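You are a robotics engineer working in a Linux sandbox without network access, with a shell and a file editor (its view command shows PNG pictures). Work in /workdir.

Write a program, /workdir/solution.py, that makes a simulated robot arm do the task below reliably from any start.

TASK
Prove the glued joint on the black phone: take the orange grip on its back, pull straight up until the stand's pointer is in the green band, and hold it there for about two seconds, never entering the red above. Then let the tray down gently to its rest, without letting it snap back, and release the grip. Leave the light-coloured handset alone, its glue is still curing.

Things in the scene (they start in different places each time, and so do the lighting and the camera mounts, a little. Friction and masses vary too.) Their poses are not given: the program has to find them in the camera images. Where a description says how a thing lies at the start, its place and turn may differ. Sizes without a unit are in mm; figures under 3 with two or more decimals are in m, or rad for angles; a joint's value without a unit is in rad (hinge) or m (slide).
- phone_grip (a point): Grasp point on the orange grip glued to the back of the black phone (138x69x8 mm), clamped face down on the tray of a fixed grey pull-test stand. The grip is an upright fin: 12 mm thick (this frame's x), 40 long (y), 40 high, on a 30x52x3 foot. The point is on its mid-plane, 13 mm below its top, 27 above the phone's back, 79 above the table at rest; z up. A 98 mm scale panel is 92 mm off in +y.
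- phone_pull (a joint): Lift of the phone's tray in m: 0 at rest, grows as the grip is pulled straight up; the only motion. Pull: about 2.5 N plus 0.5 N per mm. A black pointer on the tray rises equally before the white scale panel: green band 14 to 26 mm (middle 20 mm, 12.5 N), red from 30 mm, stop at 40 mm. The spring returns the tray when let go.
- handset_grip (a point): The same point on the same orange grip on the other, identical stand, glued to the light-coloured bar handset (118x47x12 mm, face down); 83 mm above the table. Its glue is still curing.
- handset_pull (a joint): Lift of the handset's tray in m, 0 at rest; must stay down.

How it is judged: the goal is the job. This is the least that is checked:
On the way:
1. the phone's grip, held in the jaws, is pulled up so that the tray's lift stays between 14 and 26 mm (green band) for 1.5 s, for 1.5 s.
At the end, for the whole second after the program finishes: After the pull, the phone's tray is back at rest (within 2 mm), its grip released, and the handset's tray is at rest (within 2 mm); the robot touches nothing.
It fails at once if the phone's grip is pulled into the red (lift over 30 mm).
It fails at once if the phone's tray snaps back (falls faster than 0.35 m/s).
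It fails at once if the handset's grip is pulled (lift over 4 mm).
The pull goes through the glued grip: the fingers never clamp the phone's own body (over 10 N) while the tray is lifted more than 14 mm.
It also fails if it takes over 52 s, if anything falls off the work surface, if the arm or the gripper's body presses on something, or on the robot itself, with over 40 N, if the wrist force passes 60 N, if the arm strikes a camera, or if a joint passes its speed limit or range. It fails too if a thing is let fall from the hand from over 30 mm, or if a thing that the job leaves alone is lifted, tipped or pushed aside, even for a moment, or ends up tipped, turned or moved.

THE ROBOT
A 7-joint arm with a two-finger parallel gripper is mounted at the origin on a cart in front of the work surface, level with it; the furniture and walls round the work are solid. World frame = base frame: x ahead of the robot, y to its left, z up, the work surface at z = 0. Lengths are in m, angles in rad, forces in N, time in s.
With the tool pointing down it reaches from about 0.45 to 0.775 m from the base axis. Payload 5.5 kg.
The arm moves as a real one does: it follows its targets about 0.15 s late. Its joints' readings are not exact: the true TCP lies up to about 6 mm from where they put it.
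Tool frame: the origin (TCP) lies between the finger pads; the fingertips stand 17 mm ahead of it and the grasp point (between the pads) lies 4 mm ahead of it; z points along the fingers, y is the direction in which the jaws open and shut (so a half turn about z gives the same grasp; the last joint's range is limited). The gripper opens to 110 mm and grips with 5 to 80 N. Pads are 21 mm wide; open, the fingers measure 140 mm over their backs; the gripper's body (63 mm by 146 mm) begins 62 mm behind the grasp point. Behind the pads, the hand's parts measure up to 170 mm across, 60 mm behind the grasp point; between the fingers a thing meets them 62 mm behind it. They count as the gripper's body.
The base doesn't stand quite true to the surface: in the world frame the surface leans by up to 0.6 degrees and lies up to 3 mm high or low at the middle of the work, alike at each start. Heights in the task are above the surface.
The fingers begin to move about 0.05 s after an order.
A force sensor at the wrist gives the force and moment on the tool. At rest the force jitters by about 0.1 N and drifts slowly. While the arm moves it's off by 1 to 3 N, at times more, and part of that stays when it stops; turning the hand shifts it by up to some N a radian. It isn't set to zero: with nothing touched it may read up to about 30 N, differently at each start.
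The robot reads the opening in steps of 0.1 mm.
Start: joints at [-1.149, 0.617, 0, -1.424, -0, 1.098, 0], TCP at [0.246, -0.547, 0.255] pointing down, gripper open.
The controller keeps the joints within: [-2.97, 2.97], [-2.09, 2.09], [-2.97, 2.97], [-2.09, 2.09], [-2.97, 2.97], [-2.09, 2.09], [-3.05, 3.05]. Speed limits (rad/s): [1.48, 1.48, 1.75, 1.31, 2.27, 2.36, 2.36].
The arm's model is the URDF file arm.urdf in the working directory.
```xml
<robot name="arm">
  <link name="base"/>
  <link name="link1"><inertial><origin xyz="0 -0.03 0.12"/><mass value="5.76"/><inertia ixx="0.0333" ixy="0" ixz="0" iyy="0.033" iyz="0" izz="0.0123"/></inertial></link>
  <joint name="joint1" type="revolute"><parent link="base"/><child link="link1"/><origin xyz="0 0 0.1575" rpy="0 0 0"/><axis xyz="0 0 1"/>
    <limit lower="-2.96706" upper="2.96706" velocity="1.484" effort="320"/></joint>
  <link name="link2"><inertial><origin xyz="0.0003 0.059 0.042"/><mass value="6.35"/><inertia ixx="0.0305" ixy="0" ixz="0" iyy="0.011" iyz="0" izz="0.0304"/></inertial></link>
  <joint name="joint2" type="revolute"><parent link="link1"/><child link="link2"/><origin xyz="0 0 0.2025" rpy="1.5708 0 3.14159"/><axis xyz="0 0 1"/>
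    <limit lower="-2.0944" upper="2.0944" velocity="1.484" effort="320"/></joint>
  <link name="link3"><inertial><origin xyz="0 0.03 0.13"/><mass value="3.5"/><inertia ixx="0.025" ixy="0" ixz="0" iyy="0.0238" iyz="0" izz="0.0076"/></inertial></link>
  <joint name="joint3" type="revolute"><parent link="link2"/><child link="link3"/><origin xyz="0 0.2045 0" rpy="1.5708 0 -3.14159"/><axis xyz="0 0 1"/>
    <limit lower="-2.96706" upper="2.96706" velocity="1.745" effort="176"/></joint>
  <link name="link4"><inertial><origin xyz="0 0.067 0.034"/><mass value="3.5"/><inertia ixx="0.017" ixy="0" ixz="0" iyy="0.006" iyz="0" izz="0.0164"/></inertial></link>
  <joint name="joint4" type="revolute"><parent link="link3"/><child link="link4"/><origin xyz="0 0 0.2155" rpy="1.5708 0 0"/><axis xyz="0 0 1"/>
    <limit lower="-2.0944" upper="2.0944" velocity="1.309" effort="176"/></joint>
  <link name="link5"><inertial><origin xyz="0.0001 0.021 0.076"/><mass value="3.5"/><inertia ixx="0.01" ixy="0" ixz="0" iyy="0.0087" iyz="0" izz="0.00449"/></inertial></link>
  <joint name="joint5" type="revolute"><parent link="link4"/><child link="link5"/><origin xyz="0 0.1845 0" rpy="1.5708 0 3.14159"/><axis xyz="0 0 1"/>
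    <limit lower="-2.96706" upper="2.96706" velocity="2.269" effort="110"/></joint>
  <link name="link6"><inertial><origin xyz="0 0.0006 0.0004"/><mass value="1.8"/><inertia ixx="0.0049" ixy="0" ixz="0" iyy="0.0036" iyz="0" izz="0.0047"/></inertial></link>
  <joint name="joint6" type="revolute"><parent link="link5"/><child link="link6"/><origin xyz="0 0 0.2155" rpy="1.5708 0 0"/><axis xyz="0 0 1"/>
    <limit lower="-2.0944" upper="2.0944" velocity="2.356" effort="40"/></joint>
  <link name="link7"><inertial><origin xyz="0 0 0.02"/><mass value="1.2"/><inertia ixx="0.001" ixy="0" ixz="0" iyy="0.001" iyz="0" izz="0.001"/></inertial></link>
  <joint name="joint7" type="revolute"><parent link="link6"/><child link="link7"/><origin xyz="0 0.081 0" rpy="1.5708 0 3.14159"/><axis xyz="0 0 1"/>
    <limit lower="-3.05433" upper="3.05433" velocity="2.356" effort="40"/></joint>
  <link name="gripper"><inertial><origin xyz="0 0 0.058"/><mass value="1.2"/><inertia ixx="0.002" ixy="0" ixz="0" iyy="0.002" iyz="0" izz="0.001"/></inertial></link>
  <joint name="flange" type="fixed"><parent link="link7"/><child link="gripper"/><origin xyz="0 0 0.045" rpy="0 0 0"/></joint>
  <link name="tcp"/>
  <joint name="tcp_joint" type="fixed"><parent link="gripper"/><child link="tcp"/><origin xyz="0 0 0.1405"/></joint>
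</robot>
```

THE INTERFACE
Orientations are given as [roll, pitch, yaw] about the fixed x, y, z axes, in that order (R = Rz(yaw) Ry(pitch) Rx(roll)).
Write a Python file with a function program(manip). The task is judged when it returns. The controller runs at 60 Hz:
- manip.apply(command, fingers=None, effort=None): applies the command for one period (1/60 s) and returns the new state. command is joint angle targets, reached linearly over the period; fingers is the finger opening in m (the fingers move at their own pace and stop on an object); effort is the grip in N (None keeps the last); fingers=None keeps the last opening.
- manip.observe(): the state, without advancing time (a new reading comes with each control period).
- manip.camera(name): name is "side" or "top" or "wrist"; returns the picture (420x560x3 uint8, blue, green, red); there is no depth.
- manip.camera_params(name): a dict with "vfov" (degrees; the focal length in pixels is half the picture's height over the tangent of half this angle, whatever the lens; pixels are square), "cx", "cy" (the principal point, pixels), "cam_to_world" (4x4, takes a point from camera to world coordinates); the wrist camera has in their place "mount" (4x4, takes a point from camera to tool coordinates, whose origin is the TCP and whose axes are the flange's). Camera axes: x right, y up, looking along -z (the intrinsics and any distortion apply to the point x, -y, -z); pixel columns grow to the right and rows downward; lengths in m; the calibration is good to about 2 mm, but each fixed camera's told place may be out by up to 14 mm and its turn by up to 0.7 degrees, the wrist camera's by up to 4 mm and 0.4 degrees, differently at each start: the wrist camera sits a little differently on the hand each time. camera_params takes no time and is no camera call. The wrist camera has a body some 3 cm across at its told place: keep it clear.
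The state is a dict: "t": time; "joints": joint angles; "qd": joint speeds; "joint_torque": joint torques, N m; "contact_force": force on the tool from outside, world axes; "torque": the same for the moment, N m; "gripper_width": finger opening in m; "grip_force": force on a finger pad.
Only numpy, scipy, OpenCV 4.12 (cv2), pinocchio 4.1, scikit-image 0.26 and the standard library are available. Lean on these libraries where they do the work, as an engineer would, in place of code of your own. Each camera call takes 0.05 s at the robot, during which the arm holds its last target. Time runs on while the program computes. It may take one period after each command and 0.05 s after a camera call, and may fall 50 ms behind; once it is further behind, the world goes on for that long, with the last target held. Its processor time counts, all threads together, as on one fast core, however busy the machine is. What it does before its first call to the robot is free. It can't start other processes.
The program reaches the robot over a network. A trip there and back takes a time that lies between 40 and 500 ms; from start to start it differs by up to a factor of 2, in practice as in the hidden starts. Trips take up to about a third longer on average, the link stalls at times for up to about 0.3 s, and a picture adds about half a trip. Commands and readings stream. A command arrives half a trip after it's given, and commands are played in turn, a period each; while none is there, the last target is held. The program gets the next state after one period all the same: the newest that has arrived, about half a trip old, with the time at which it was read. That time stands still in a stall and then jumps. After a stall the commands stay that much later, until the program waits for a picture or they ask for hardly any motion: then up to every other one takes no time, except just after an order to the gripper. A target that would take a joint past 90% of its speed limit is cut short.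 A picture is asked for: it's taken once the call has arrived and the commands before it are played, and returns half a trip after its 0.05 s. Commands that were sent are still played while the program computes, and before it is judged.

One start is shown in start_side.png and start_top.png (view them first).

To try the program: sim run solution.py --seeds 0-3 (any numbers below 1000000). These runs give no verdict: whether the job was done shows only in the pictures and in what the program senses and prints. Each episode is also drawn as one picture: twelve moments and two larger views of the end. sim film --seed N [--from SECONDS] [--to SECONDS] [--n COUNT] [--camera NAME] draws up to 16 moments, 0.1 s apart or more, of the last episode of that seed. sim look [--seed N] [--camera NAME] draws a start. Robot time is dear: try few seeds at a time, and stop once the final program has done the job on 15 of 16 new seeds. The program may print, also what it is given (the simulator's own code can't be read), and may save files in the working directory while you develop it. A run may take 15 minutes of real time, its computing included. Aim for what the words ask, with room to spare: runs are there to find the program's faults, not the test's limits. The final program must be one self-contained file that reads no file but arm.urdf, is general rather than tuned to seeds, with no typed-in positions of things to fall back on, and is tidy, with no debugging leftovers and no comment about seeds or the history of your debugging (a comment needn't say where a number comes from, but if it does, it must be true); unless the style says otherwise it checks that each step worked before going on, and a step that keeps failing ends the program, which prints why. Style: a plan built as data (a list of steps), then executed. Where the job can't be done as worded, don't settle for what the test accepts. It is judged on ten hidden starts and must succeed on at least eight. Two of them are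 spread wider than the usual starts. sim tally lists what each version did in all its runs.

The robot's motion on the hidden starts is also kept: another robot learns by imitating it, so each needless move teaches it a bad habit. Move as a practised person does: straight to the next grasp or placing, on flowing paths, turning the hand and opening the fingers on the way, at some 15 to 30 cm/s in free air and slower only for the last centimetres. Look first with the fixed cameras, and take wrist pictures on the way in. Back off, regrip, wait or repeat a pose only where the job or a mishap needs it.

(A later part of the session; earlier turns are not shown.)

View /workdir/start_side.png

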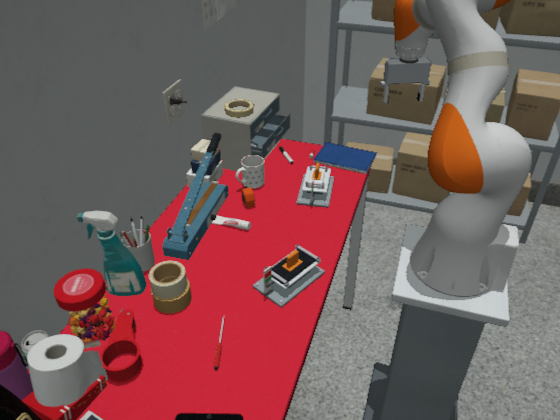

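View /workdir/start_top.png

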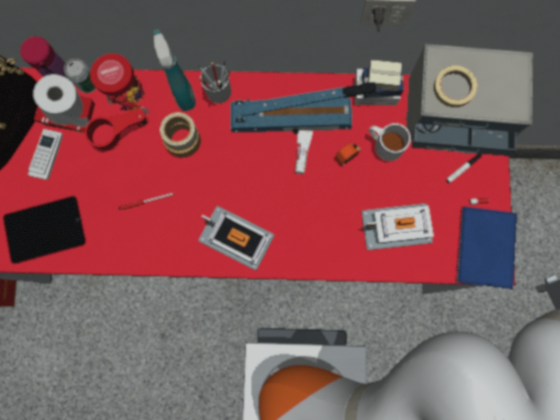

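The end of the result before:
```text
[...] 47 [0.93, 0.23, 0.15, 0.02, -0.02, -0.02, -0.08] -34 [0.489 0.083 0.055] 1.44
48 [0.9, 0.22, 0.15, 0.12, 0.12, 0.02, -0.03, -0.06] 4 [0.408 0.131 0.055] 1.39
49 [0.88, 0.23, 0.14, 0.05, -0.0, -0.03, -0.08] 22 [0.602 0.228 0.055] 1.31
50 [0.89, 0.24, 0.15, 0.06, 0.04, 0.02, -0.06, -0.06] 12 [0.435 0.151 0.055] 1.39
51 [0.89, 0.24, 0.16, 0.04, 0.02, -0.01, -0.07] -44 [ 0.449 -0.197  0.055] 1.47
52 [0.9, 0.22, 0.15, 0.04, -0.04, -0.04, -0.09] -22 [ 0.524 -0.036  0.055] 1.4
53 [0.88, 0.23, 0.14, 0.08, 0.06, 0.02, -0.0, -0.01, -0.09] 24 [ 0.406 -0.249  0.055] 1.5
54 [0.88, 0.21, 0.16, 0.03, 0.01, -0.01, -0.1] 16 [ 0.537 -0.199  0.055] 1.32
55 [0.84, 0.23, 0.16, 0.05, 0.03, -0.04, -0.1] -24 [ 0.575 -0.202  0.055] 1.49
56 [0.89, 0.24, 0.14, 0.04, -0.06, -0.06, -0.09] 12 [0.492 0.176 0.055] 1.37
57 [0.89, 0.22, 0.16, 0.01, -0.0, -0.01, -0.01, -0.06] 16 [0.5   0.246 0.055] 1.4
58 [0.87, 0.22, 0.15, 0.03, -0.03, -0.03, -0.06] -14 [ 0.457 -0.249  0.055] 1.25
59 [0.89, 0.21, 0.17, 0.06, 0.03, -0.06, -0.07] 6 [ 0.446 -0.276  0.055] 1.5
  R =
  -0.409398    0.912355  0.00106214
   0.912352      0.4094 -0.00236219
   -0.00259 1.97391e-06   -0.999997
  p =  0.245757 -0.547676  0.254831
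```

```bash
cd /workdir; cat dev/base.py > dev/p1.py; cat >> dev/p1.py <<'E'
import pickle,time
def program(manip):
    arm=Arm(); rec={}
    P={n:manip.camera_params(n) for n in ("top","side","wrist")}; rec['P']=P
    rec['top']=manip.camera("top"); rec['side']=manip.camera("side")
    sc,a,p,_=cands(rec['top'],Camera(P['top'],P['top']['cam_to_world']))[0]
    q=manip.observe()['joints'].copy(); rec['views']=[]; rec['log']=[]
    for z,T in ((.155,3.),(.125,1.)):
        g=q.copy(); g[0]=np.arctan2(p[1],p[0]); g[6]=g[0]+np.pi-(a+np.pi/2)
        g=arm.ik(np.r_[p[:2],z],a+np.pi/2,g)
        n=int(T*60)
        for i in range(1,n+10):
            s=min(i/n,1); s=s**3*(10-15*s+6*s*s)
            rec['log'].append((q+(g-q)*s,manip.apply(q+(g-q)*s,fingers=.05)))
        q=g
        for k in range(2):
            im=manip.camera("wrist"); st=manip.observe(); rec['views'].append((im,st,q))
            print(st['t'],(arm.fk(st['joints']).translation-arm.fk(q).translation)*1000,st['gripper_width'])
    pickle.dump(rec,open('dev/h_%d.pkl'%(P['top']['cx']*1000),'wb'))
E
sim run dev/p1.py --seeds 1,6,20 || true; ls dev/*.pkl
```

```text
seed 1: ran (6.89 s, 0.26 s of it while the program computed)
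  peaks (forces smoothed over 0.04 s; joint_speed as a share of its limit): {'wrist_N': 0.88, 'joint_speed': 0.32}
  printed:
    3.8833 [-0.02194735 -0.06759044  0.0178561 ] 0.049955
    4.0583 [-0.00144227 -0.00934479  0.00156489] 0.049955
    5.3833 [-0.00504906  0.00409416  0.07723106] 0.049955
    5.5333 [0.00021561 0.00042631 0.01186155] 0.049955
seed 6: ran (6.98 s, 0.3 s of it while the program computed)
  peaks (forces smoothed over 0.04 s; joint_speed as a share of its limit): {'wrist_N': 1.91, 'joint_speed': 0.71}
  printed:
    4.0167 [ 0.21028042 -0.24271791  0.03198267] 0.049955
    4.1667 [ 0.03436169 -0.03983646  0.00514352] 0.049955
    5.4833 [-0.00277449 -0.00348533  0.07344988] 0.049955
    5.6417 [2.82413991e-04 8.85042909e-05 1.08348473e-02] 0.049955
seed 20: ran (7.05 s, 0.25 s of it while the program computed)
  peaks (forces smoothed over 0.04 s; joint_speed as a share of its limit): {'wrist_N': 3.93, 'joint_speed': 0.33}
  printed:
    3.975 [-0.05687424 -0.18171927  0.04148876] 0.049955
    4.1667 [-0.00634522 -0.01728481  0.00327003] 0.049955
    5.5083 [-0.00701101  0.00503789  0.06823063] 0.049955
    5.7083 [0.00099427 0.0017474  0.00350807] 0.049955
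seed 1 drawn, picture: /workdir/pics/film_4_1.png
seed 6 drawn, picture: /workdir/pics/film_4_6.png
seed 20 drawn, picture: /workdir/pics/film_4_20.png
3 run
dev/h_284755.pkl
```

```bash
cd /workdir; python3 -c "
import pickle,cv2,numpy as np
np.set_printoptions(precision=4,suppress=True)
r=pickle.load(open('dev/h_284755.pkl','rb')); print(r['P'])
cv2.imwrite('dev/m.png',np.hstack([cv2.resize(r['views'][i][0][60:,130:410],None,fx=3,fy=3,interpolation=cv2.INTER_CUBIC) for i in (0,2)]))
cv2.imwrite('dev/m2.png',np.hstack([r['views'][i][0] for i in (0,2)]))"
```

View /workdir/dev/m.png

View /workdir/pics/film_4_6.png

```text
{'top': {'vfov': 41.83993892801819, 'cx': 284.75562291064574, 'cy': 207.24688209133453, 'cam_to_world': array([[ 0.0266,  0.9802, -0.196 ,  0.2049],
       [-0.9996,  0.0269, -0.0015,  0.0398],
       [ 0.0038,  0.1959,  0.9806,  1.4955],
       [ 0.    ,  0.    ,  0.    ,  1.    ]])}, 'side': {'vfov': 46.45353362670085, 'cx': 284.03169132130853, 'cy': 207.73844044036682, 'cam_to_world': array([[-0.9447,  0.1962, -0.2627,  0.1216],
       [-0.3276, -0.593 ,  0.7355,  1.1147],
       [-0.0114,  0.7809,  0.6245,  0.9811],
       [ 0.    ,  0.    ,  0.    ,  1.    ]])}, 'wrist': {'vfov': 63.81542101876624, 'cx': 282.0401605045607, 'cy': 213.92670018896766, 'mount': array([[-0.0013, -0.9447, -0.3279, -0.0848],
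       [-1.    ,  0.0016, -0.0007,  0.0188],
       [ 0.0012,  0.3279, -0.9447, -0.1217],
       [ 0.    ,  0.    ,  0.    ,  1.    ]])}}
```

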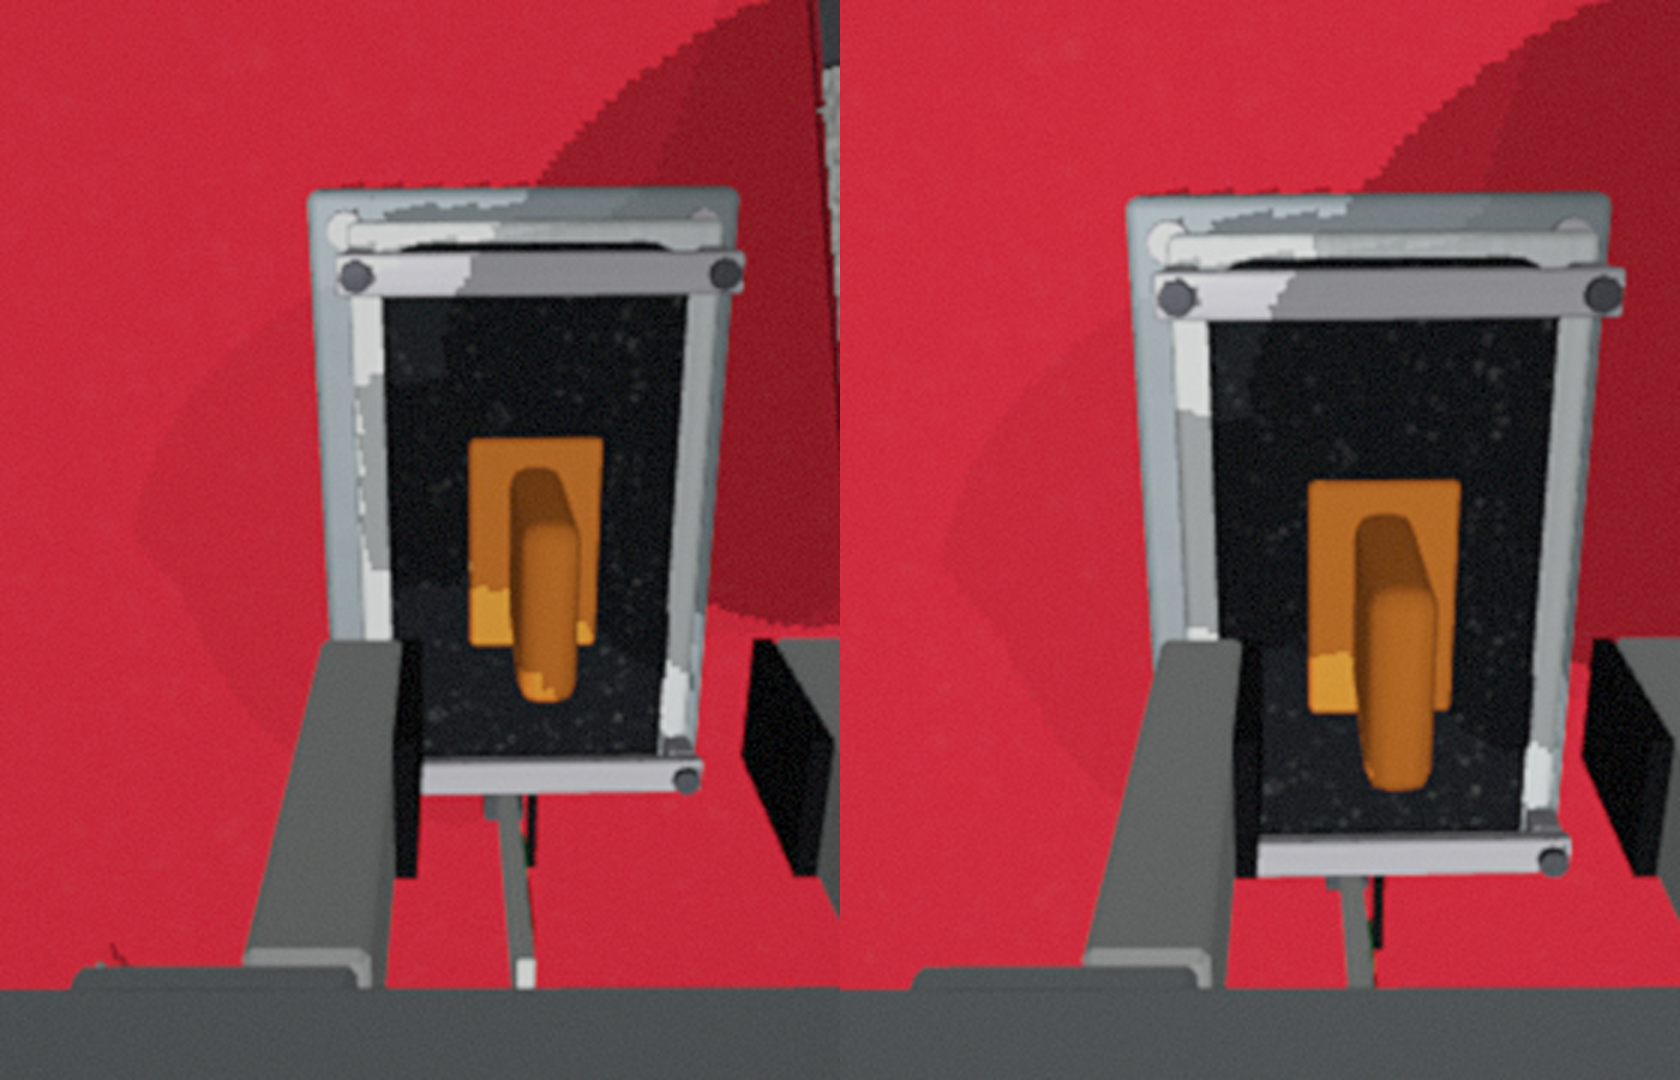

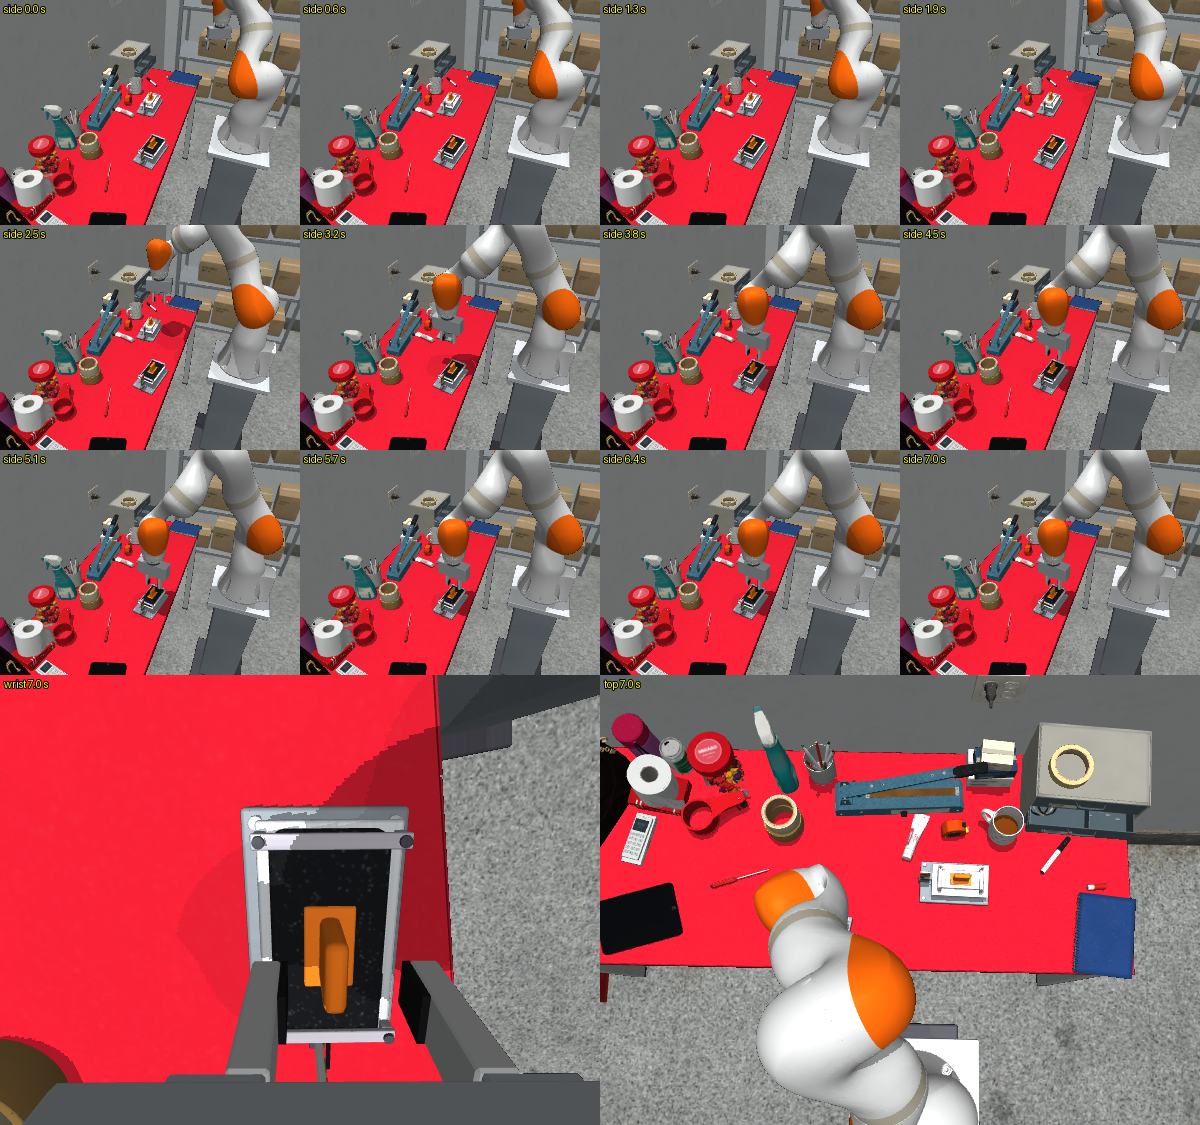

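```bash
cd /workdir; cat > dev/fit.py <<'E'
exec(open('dev/base.py').read())
from scipy.optimize import least_squares
def edge(start,end,across,channel,n):
    return [(p,np.array(across,float),channel) for p in np.linspace(start,end,n)]
def find_edges(image, project, points, across, channels, reach):
    px=project(points); nrm=project(points+1e-3*across)-px; nrm/=np.linalg.norm(nrm,axis=1,keepdims=True)
    st=np.arange(-reach,reach+.01,.25)
    prof=np.einsum('nkc,nc->nk',sample(image,px[:,None]+st[:,None]*nrm[:,None]),channels)
    g=prof[:,:-6]-prof[:,6:]; k=g.argmax(1)
    return px+st[3:-3][k,None]*nrm,nrm,g.max(1)
def fit(image,project,E,x0,sig,reaches,thr):
    P,A,C=(np.array(v,float) for v in zip(*E)); x=x0.copy()
    for r in reaches:
        f,n,s=find_edges(image,lambda p:project(x,p),P,A,C,r); ok=s>thr
        res=lambda x:np.r_[((project(x,P)-f)*n).sum(1)[ok],(x-x0)/sig]
        x=least_squares(res,x,loss='soft_l1',f_scale=.5,x_scale=sig).x
    return x,((project(x,P)-f)*n).sum(1),s,f
OR=(-1,0,1); DK=(0,-1,0)
FOOT=sum([edge((s*.015,-.023,-.025),(s*.015,.023,-.025),(s,0,0),OR,16)+edge((-.013,s*.026,-.025),(.013,s*.026,-.025),(0,s,0),OR,14) for s in (1,-1)],[])
PH=sum([edge((s*.0345,-.05,-.030),(s*.0345,.05,-.030),(s,0,0),DK,20) for s in (1,-1)],[])
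if __name__=='__main__':
  import pickle
  np.set_printoptions(precision=2,suppress=True,linewidth=200)
  r=pickle.load(open('dev/h_284755.pkl','rb')); arm=Arm(); P=r['P']
  sc,a,p,_=cands(r['top'],Camera(P['top'],P['top']['cam_to_world']))[0]; print(p*1000,np.degrees(a))
  for im,st,q in r['views']:
    cam=Camera(P['wrist'],arm.fk(st['joints']).homogeneous@P['wrist']['mount'])
    imf=cv2.GaussianBlur(im.astype(np.float32),(0,0),.7)
    n,lab,s,cen=cv2.connectedComponentsWithStats(orange(im)); c=cam.on_plane(cen[1+s[1:,4].argmax()],.065)
    pr=lambda x,p:cam.project(x[:3]+p@rot_z(x[3]).T)
    for E in (FOOT,FOOT+PH):
        x,res,s,f=fit(imf,pr,E,np.r_[c[:2],.079,a],np.array([.05,.05,.02,.2]),(14,6,3),15)
        print(x[:3]*1000,np.degrees(x[3]),(abs(res)<1).mean(),np.median(abs(res)))
    print(res)
    tc=Camera(P['wrist'],P['wrist']['mount']); h=st['gripper_width']/2+.003
    E=sum([edge((-.0105,s*h,-.008),(-.0105,s*h,.015),(0,s,0),DK,14) for s in (1,-1)],[])
    x,res,s,f=fit(imf,lambda x,p:tc.project(p-x),E,np.zeros(3),np.array([.003,.02,.02]),(14,6,3),10)
    print('fing',x*1000,res,s)
  v=cv2.resize(im,None,fx=4,fy=4,interpolation=cv2.INTER_CUBIC)
  for p in f: cv2.circle(v,tuple(((p+.5)*4).astype(int)),2,(0,255,0),-1)
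  for s in (1,-1):
    for z in (.017,0,-.009):
      for xx in (-.0105,.0105): cv2.circle(v,tuple(((tc.project(np.array([xx,s*.025,z])-x)+.5)*4).astype(int)),3,(255,255,0),-1)
  cv2.imwrite('dev/m.png',v[900:,700:2000])
E
python3 dev/fit.py
```

View /workdir/dev/m.png

```text
[411.56 250.27  55.  ] -10.0
[635.62 337.67  80.09] -9.470639332478063 0.55 0.909220765368594
[637.07 338.47  80.79] -10.21845533928929 0.18 8.046186466496335
[  7.43  10.14  10.34  10.05  11.76   7.22   7.68  11.13  11.59   7.3    8.01   9.97   6.93  10.89   8.6   10.56  -0.25   0.23  -0.05  -0.07  -0.1    0.13   0.1    0.08   0.05   0.03   0.    -0.02
  -0.05  -0.08  -7.34 -10.04 -10.25 -11.71  -9.92  -9.13  -8.84  -9.8  -11.5   -9.71  -9.42 -11.13 -10.35  -9.81  -7.02  -6.73   1.35  -0.37  -1.85  -2.07  -1.79  -3.01  -2.99   1.54   1.57  -0.66
  -1.13  -0.35  -0.58  -2.05   7.95   9.12   9.79  10.47   9.14   7.82   9.     9.93   8.36  10.54   8.47   7.9    8.08   6.76   7.95  11.13  11.07  11.01   9.44   8.63 -10.73  -9.15 -11.58  -9.75
  -7.18  -7.86  -7.04  -8.72  -8.9  -10.59  -9.02  -6.7   -7.39  -7.33  -8.76  -9.2   -7.14  -6.58 -10.77  -8.71]
fing [-0.04  0.76 -5.19] [ 0.32  0.57  0.33  0.33  0.34  0.09  0.34  0.1   0.1  -0.39 -2.39 -2.39 -2.38 -2.38 -0.17  0.11 -0.1   0.18  0.21 -0.01  0.27  0.04  0.32 -0.41 -2.38 -2.11 -3.33 -3.31] [45.17 42.96 46.21 46.35 44.83 43.67 47.92 46.73 47.46 30.49 61.1  51.1  28.29 15.38 40.62 38.43 41.96 37.13 41.48 36.85 40.78 37.45 44.75 35.48 12.23  1.46  3.2   1.98]
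[635.89 337.39  80.2 ] -9.607135752354457 0.5 1.0059443418410976
[637.02 338.44  80.63] -10.039974876760239 0.14 7.289012870799349
[ 11.04  10.73   7.68  10.87  10.06   9.01   6.2    6.65  10.6   10.54  10.49   9.19   7.38   9.58  10.03   5.73  -0.1   -0.11   0.12  -0.39   0.1    0.09   0.32   0.06   0.05   0.03   0.02   0.01
  -0.    -0.27  -6.53  -6.47  -8.92  -6.36  -7.05  -7.25  -8.44  -8.89 -10.34 -10.53  -8.48  -7.93 -10.12  -6.32  -7.02  -6.22   1.48   1.24  -1.25  -2.98  -2.97  -2.95  -2.94   1.57   1.59  -1.15
   1.61  -1.87  -2.36  -2.59   9.39   6.78  10.93   9.09  10.49   6.39   6.55  10.45   9.86   8.02   7.18   6.59   7.     5.67   7.33   6.74   9.91   9.33   9.25   6.41 -11.11 -11.26 -10.91  -6.56
 -10.47  -9.12 -10.03  -8.68  -7.84 -10.    -8.66  -9.57  -5.73  -8.4   -8.31  -8.22  -9.39  -8.06  -8.23  -7.4 ]
fing [-0.04  0.8  -5.24] [ 0.14  0.4   0.15  0.16 -0.08  0.17  0.18  0.19 -0.06 -0.3  -2.55 -2.54 -2.53 -2.53 -0.17  0.37 -0.1   0.18 -0.04 -0.01  0.27  0.05  0.33 -0.39 -1.87 -3.09  0.18 -1.79] [44.12 44.74 47.17 46.61 44.14 45.95 44.5  47.28 48.37 33.2  29.84 13.5   4.32  0.62 41.46 40.8  41.81 36.91 42.09 34.78 39.79 39.57 42.75 39.08 15.3   1.57  0.95  0.72]
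[414.86 258.64  87.02] -9.41707679550889 0.9166666666666666 0.264485934159487
[414.93 260.78  81.4 ] -9.09262906707664 0.73 0.5537414040065699
[ 0.06  0.07  0.08  0.1  -0.14 -0.13 -0.12 -0.1  -0.34 -0.33 -0.32 -0.31 -0.55 -0.78 -0.52 -0.51 -1.97 -1.98 -0.74  0.26  2.5   2.49  1.74  1.98 -1.03 -2.04 -2.04 -2.05 -2.06 -2.07 -1.39 -1.15 -0.91
 -1.18 -1.19 -0.96 -0.97 -0.73 -1.   -1.01 -0.78 -1.04 -0.8  -0.81 -0.83 -0.84 -0.28 -0.27 -0.26 -0.26 -0.25 -0.24  0.02  0.02 -0.22 -0.21 -0.2  -0.19 -0.19 -0.68  0.56  0.33  0.35  0.63  0.15 -0.08
 -0.06 -0.29 -0.28 -0.26 -0.24 -0.47 -0.95 -1.68  2.58  2.6   2.62  2.63  2.15  1.92  0.35  0.32  0.54  0.52  0.49  0.46  0.44  0.66  0.63  0.86  0.59  0.81  0.79  0.77 -0.01 -0.03  0.2   0.18  1.16
  1.14]
fing [-0.04  0.84 -5.34] [ 0.01  0.27  0.02  0.03  0.03  0.04  0.04  0.05 -0.2  -0.44 -0.69 -0.43 -2.43 -2.42 -0.25  0.28 -0.18  0.35 -0.12  0.17  0.2   0.22  0.25 -0.47 -2.44  0.58 -2.14 -1.62] [45.08 46.5  46.69 48.19 48.02 45.53 47.55 50.39 47.05 33.15  7.4   3.11  5.02  6.83 42.4  44.04 43.18 38.38 42.37 36.18 44.45 40.8  43.3  40.03 17.26  1.12  1.48  1.24]
[414.83 258.49  87.4 ] -9.504750693741592 0.9166666666666666 0.2395916421411851
[414.92 260.85  81.25] -9.063762360290124 0.69 0.6311323678749716
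[ 0.04  0.06  0.07  0.08 -0.16 -0.14 -0.13 -0.37 -0.36 -0.35 -0.33 -0.32 -0.56 -0.55 -0.54 -0.78 -2.1  -1.61 -0.12 -1.62  1.12  1.86  2.36  1.1  -1.16 -2.17 -2.17 -2.18 -2.19 -2.2  -1.47 -1.24 -1.
 -1.01 -1.28 -1.04 -1.05 -0.82 -0.83 -1.09 -0.85 -0.87 -0.63 -0.64 -0.9  -0.66 -0.04 -0.04 -0.28 -0.27 -0.26 -0.01  0.    0.01 -0.23 -0.22 -0.47 -0.71 -0.7  -0.44  0.73  0.5   0.53  0.3   0.07 -0.16
 -0.14 -0.37 -0.1  -0.33 -0.31 -0.54 -1.02  2.25  2.51  2.53  2.55  2.32  2.08  2.1   0.19  0.41  0.64  0.36  0.59  0.31  0.54  0.77  0.75  0.72  0.7   0.68  0.66  0.64  0.12 -0.15  0.08  0.31  1.29
  1.02]
fing [-0.04  0.84 -5.48] [ 0.02  0.28  0.04  0.04  0.05  0.05  0.06  0.06 -0.18 -0.93 -2.43 -0.92 -2.42 -2.41 -0.28  0.26 -0.21  0.33  0.11  0.39  0.17 -0.05  0.23 -0.49 -2.47 -0.69  1.08  0.61] [47.73 45.3  46.67 50.83 49.02 46.42 46.03 49.3  47.73 31.2   6.78  1.15  5.76  6.92 40.   43.07 42.32 39.4  45.75 36.26 40.69 37.94 41.86 38.21 15.42  0.71  1.19  0.95]
```

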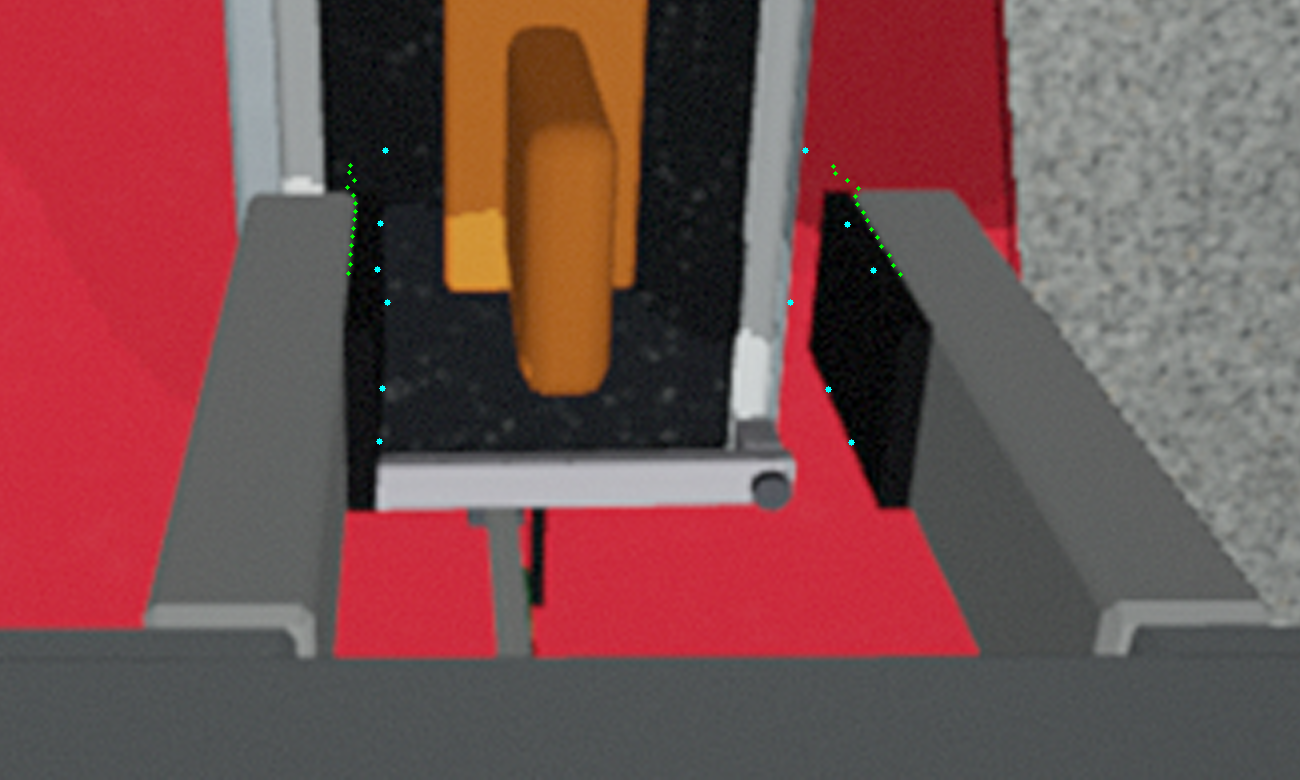

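```bash
cd /workdir; cat > dev/fit2.py <<'E'
__name__='x'
exec(open('dev/fit.py').read())
import pickle
np.set_printoptions(precision=2,suppress=True,linewidth=200)
r=pickle.load(open('dev/h_284755.pkl','rb')); arm=Arm(); P=r['P']
sc,a,p0,_=cands(r['top'],Camera(P['top'],P['top']['cam_to_world']))[0]
vs=[]
for im,st,q in r['views'][::2]:
    cam=Camera(P['wrist'],arm.fk(st['joints']).homogeneous@P['wrist']['mount'])
    imf=cv2.GaussianBlur(im.astype(np.float32),(0,0),.7)
    sc,a,c,_=cands(im,cam)[0]; print(sc,a,c,_)
    pr=lambda x,p:cam.project(x[:3]+p@rot_z(x[3]).T)
    for E in (FOOT,FOOT+PH):
        x,res,s,f=fit(imf,pr,E,np.r_[c[:2],.079,a],np.array([.05,.05,.02,.2]),(16,12,8,4,3),15)
        print(x[:3]*1000,np.degrees(x[3]),(abs(res)<1).mean(),np.median(abs(res)))
    print(res)
    v=cv2.resize(im,None,fx=4,fy=4,interpolation=cv2.INTER_CUBIC)
    for p in f: cv2.circle(v,tuple(((p+.5)*4).astype(int)),2,(0,255,0),-1)
    for p in pr(x,np.array([e[0] for e in E])): cv2.circle(v,tuple(((p+.5)*4).astype(int)),2,(255,0,255),-1)
    vs.append(v[550:1400,900:1700])
cv2.imwrite('dev/m.png',np.hstack(vs))
tc=Camera(P['wrist'],P['wrist']['mount'])
# pad corners read off the picture
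px=(np.array([[824,192],[811,346],[879,507],[911,509],[931,326],[855,192],[346,511],[377,511],[344,326],[355,196]])+[700,900])/4-.5
def pts(v):
    t,zb=v[3:]; h=.025
    return np.array([[-.0105,-h,.017],[.0105,-h,.017],[.0105,-h,zb],[.0105,-h-t,zb],[-.0105,-h-t,zb],[-.0105,-h-t,.017],[.0105,h+t,zb],[.0105,h,zb],[-.0105,h+t,zb],[-.0105,h+t,.017]])-v[:3]
o=least_squares(lambda v:(tc.project(pts(v))-px).ravel(),[0,0,0,.003,-.01]); print(o.x*1000,o.fun)
E
python3 dev/fit2.py
```

View /workdir/dev/m.png

```text
0.8286519646644592 -0.17453292519943295 [0.41 0.27 0.05] 1.1587200334872447
[414.75 259.01  88.  ] -9.486299319324399 0.9 0.05018264986666185
[414.83 261.34  81.26] -9.234439192030116 0.75 0.496628144484847
[-0.01 -0.01 -0.26 -0.25 -0.25 -0.25 -0.24 -0.24 -0.24 -0.48 -0.23  0.02 -0.47 -0.47 -0.47 -0.46 -1.99 -1.49  1.01 -1.5   1.   -0.25 -2.25  2.    1.24 -2.01 -2.01 -1.76 -1.76 -1.77 -1.24 -0.99 -1.
 -1.   -1.   -1.01 -1.01 -1.01 -1.02 -0.77 -0.77 -0.78 -1.03 -1.03 -0.79 -0.79 -0.26 -0.26 -0.26 -0.25 -0.25 -0.25 -0.25 -0.25 -0.24 -0.24 -0.49 -0.49  0.01 -0.23  0.45  0.71  0.47  0.22 -0.02  0.24
 -0.01  0.25  0.    0.01  0.02 -0.23  0.03 -0.22 -0.21  2.29  2.3   1.3   0.56 -0.19  0.54  0.53  0.53  0.52  0.52  0.76  0.5   0.75  0.74  0.74  0.73  0.98  0.72  0.71 -0.04 -0.05 -0.05  0.19  1.19
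  0.93]
0.7768011093139648 -0.17453292519943295 [0.41 0.27 0.05] 1.1900913577701124
[414.85 258.65  86.97] -9.387443657777526 0.9333333333333333 0.24083624752897098
[414.93 260.84  81.29] -9.10393798887861 0.73 0.5398022189183298
[ 0.24 -0.01 -0.   -0.    0.   -0.25 -0.24 -0.24 -0.24 -0.24 -0.23 -0.48 -0.48 -0.73 -0.72 -0.72 -1.93 -1.68 -0.69  0.31  0.31  2.31  1.81  2.06 -1.19 -2.2  -2.2  -2.2  -2.2  -2.2  -1.48 -1.23 -0.98
 -0.99 -1.24 -0.99 -1.   -0.75 -1.   -1.   -1.01 -1.01 -0.76 -0.76 -0.77 -0.77 -0.3  -0.3  -0.3  -0.3  -0.3  -0.3  -0.04 -0.04 -0.04 -0.04 -0.29 -0.29 -0.28 -0.28  0.73  0.23  0.49  0.49  0.24 -0.
  0.   -0.24 -0.24 -0.48 -0.23 -0.48 -0.97 -1.72  2.29  2.29  2.29  2.3   2.3   2.05  0.3   0.3   0.54  0.54  0.53  0.53  0.52  0.77  0.76  0.76  0.75  0.75  0.75  0.74 -0.01 -0.02 -0.02  0.22  1.22
  1.22]
[-0.62  0.86  3.46  3.01 -9.21] [ 0.6   0.06 -0.49  1.06 -0.13  0.45 -0.56 -0.04  0.97  0.69 -0.47  0.07  0.12 -0.8  -0.07 -0.79 -0.44  0.42  0.45 -1.14]
```

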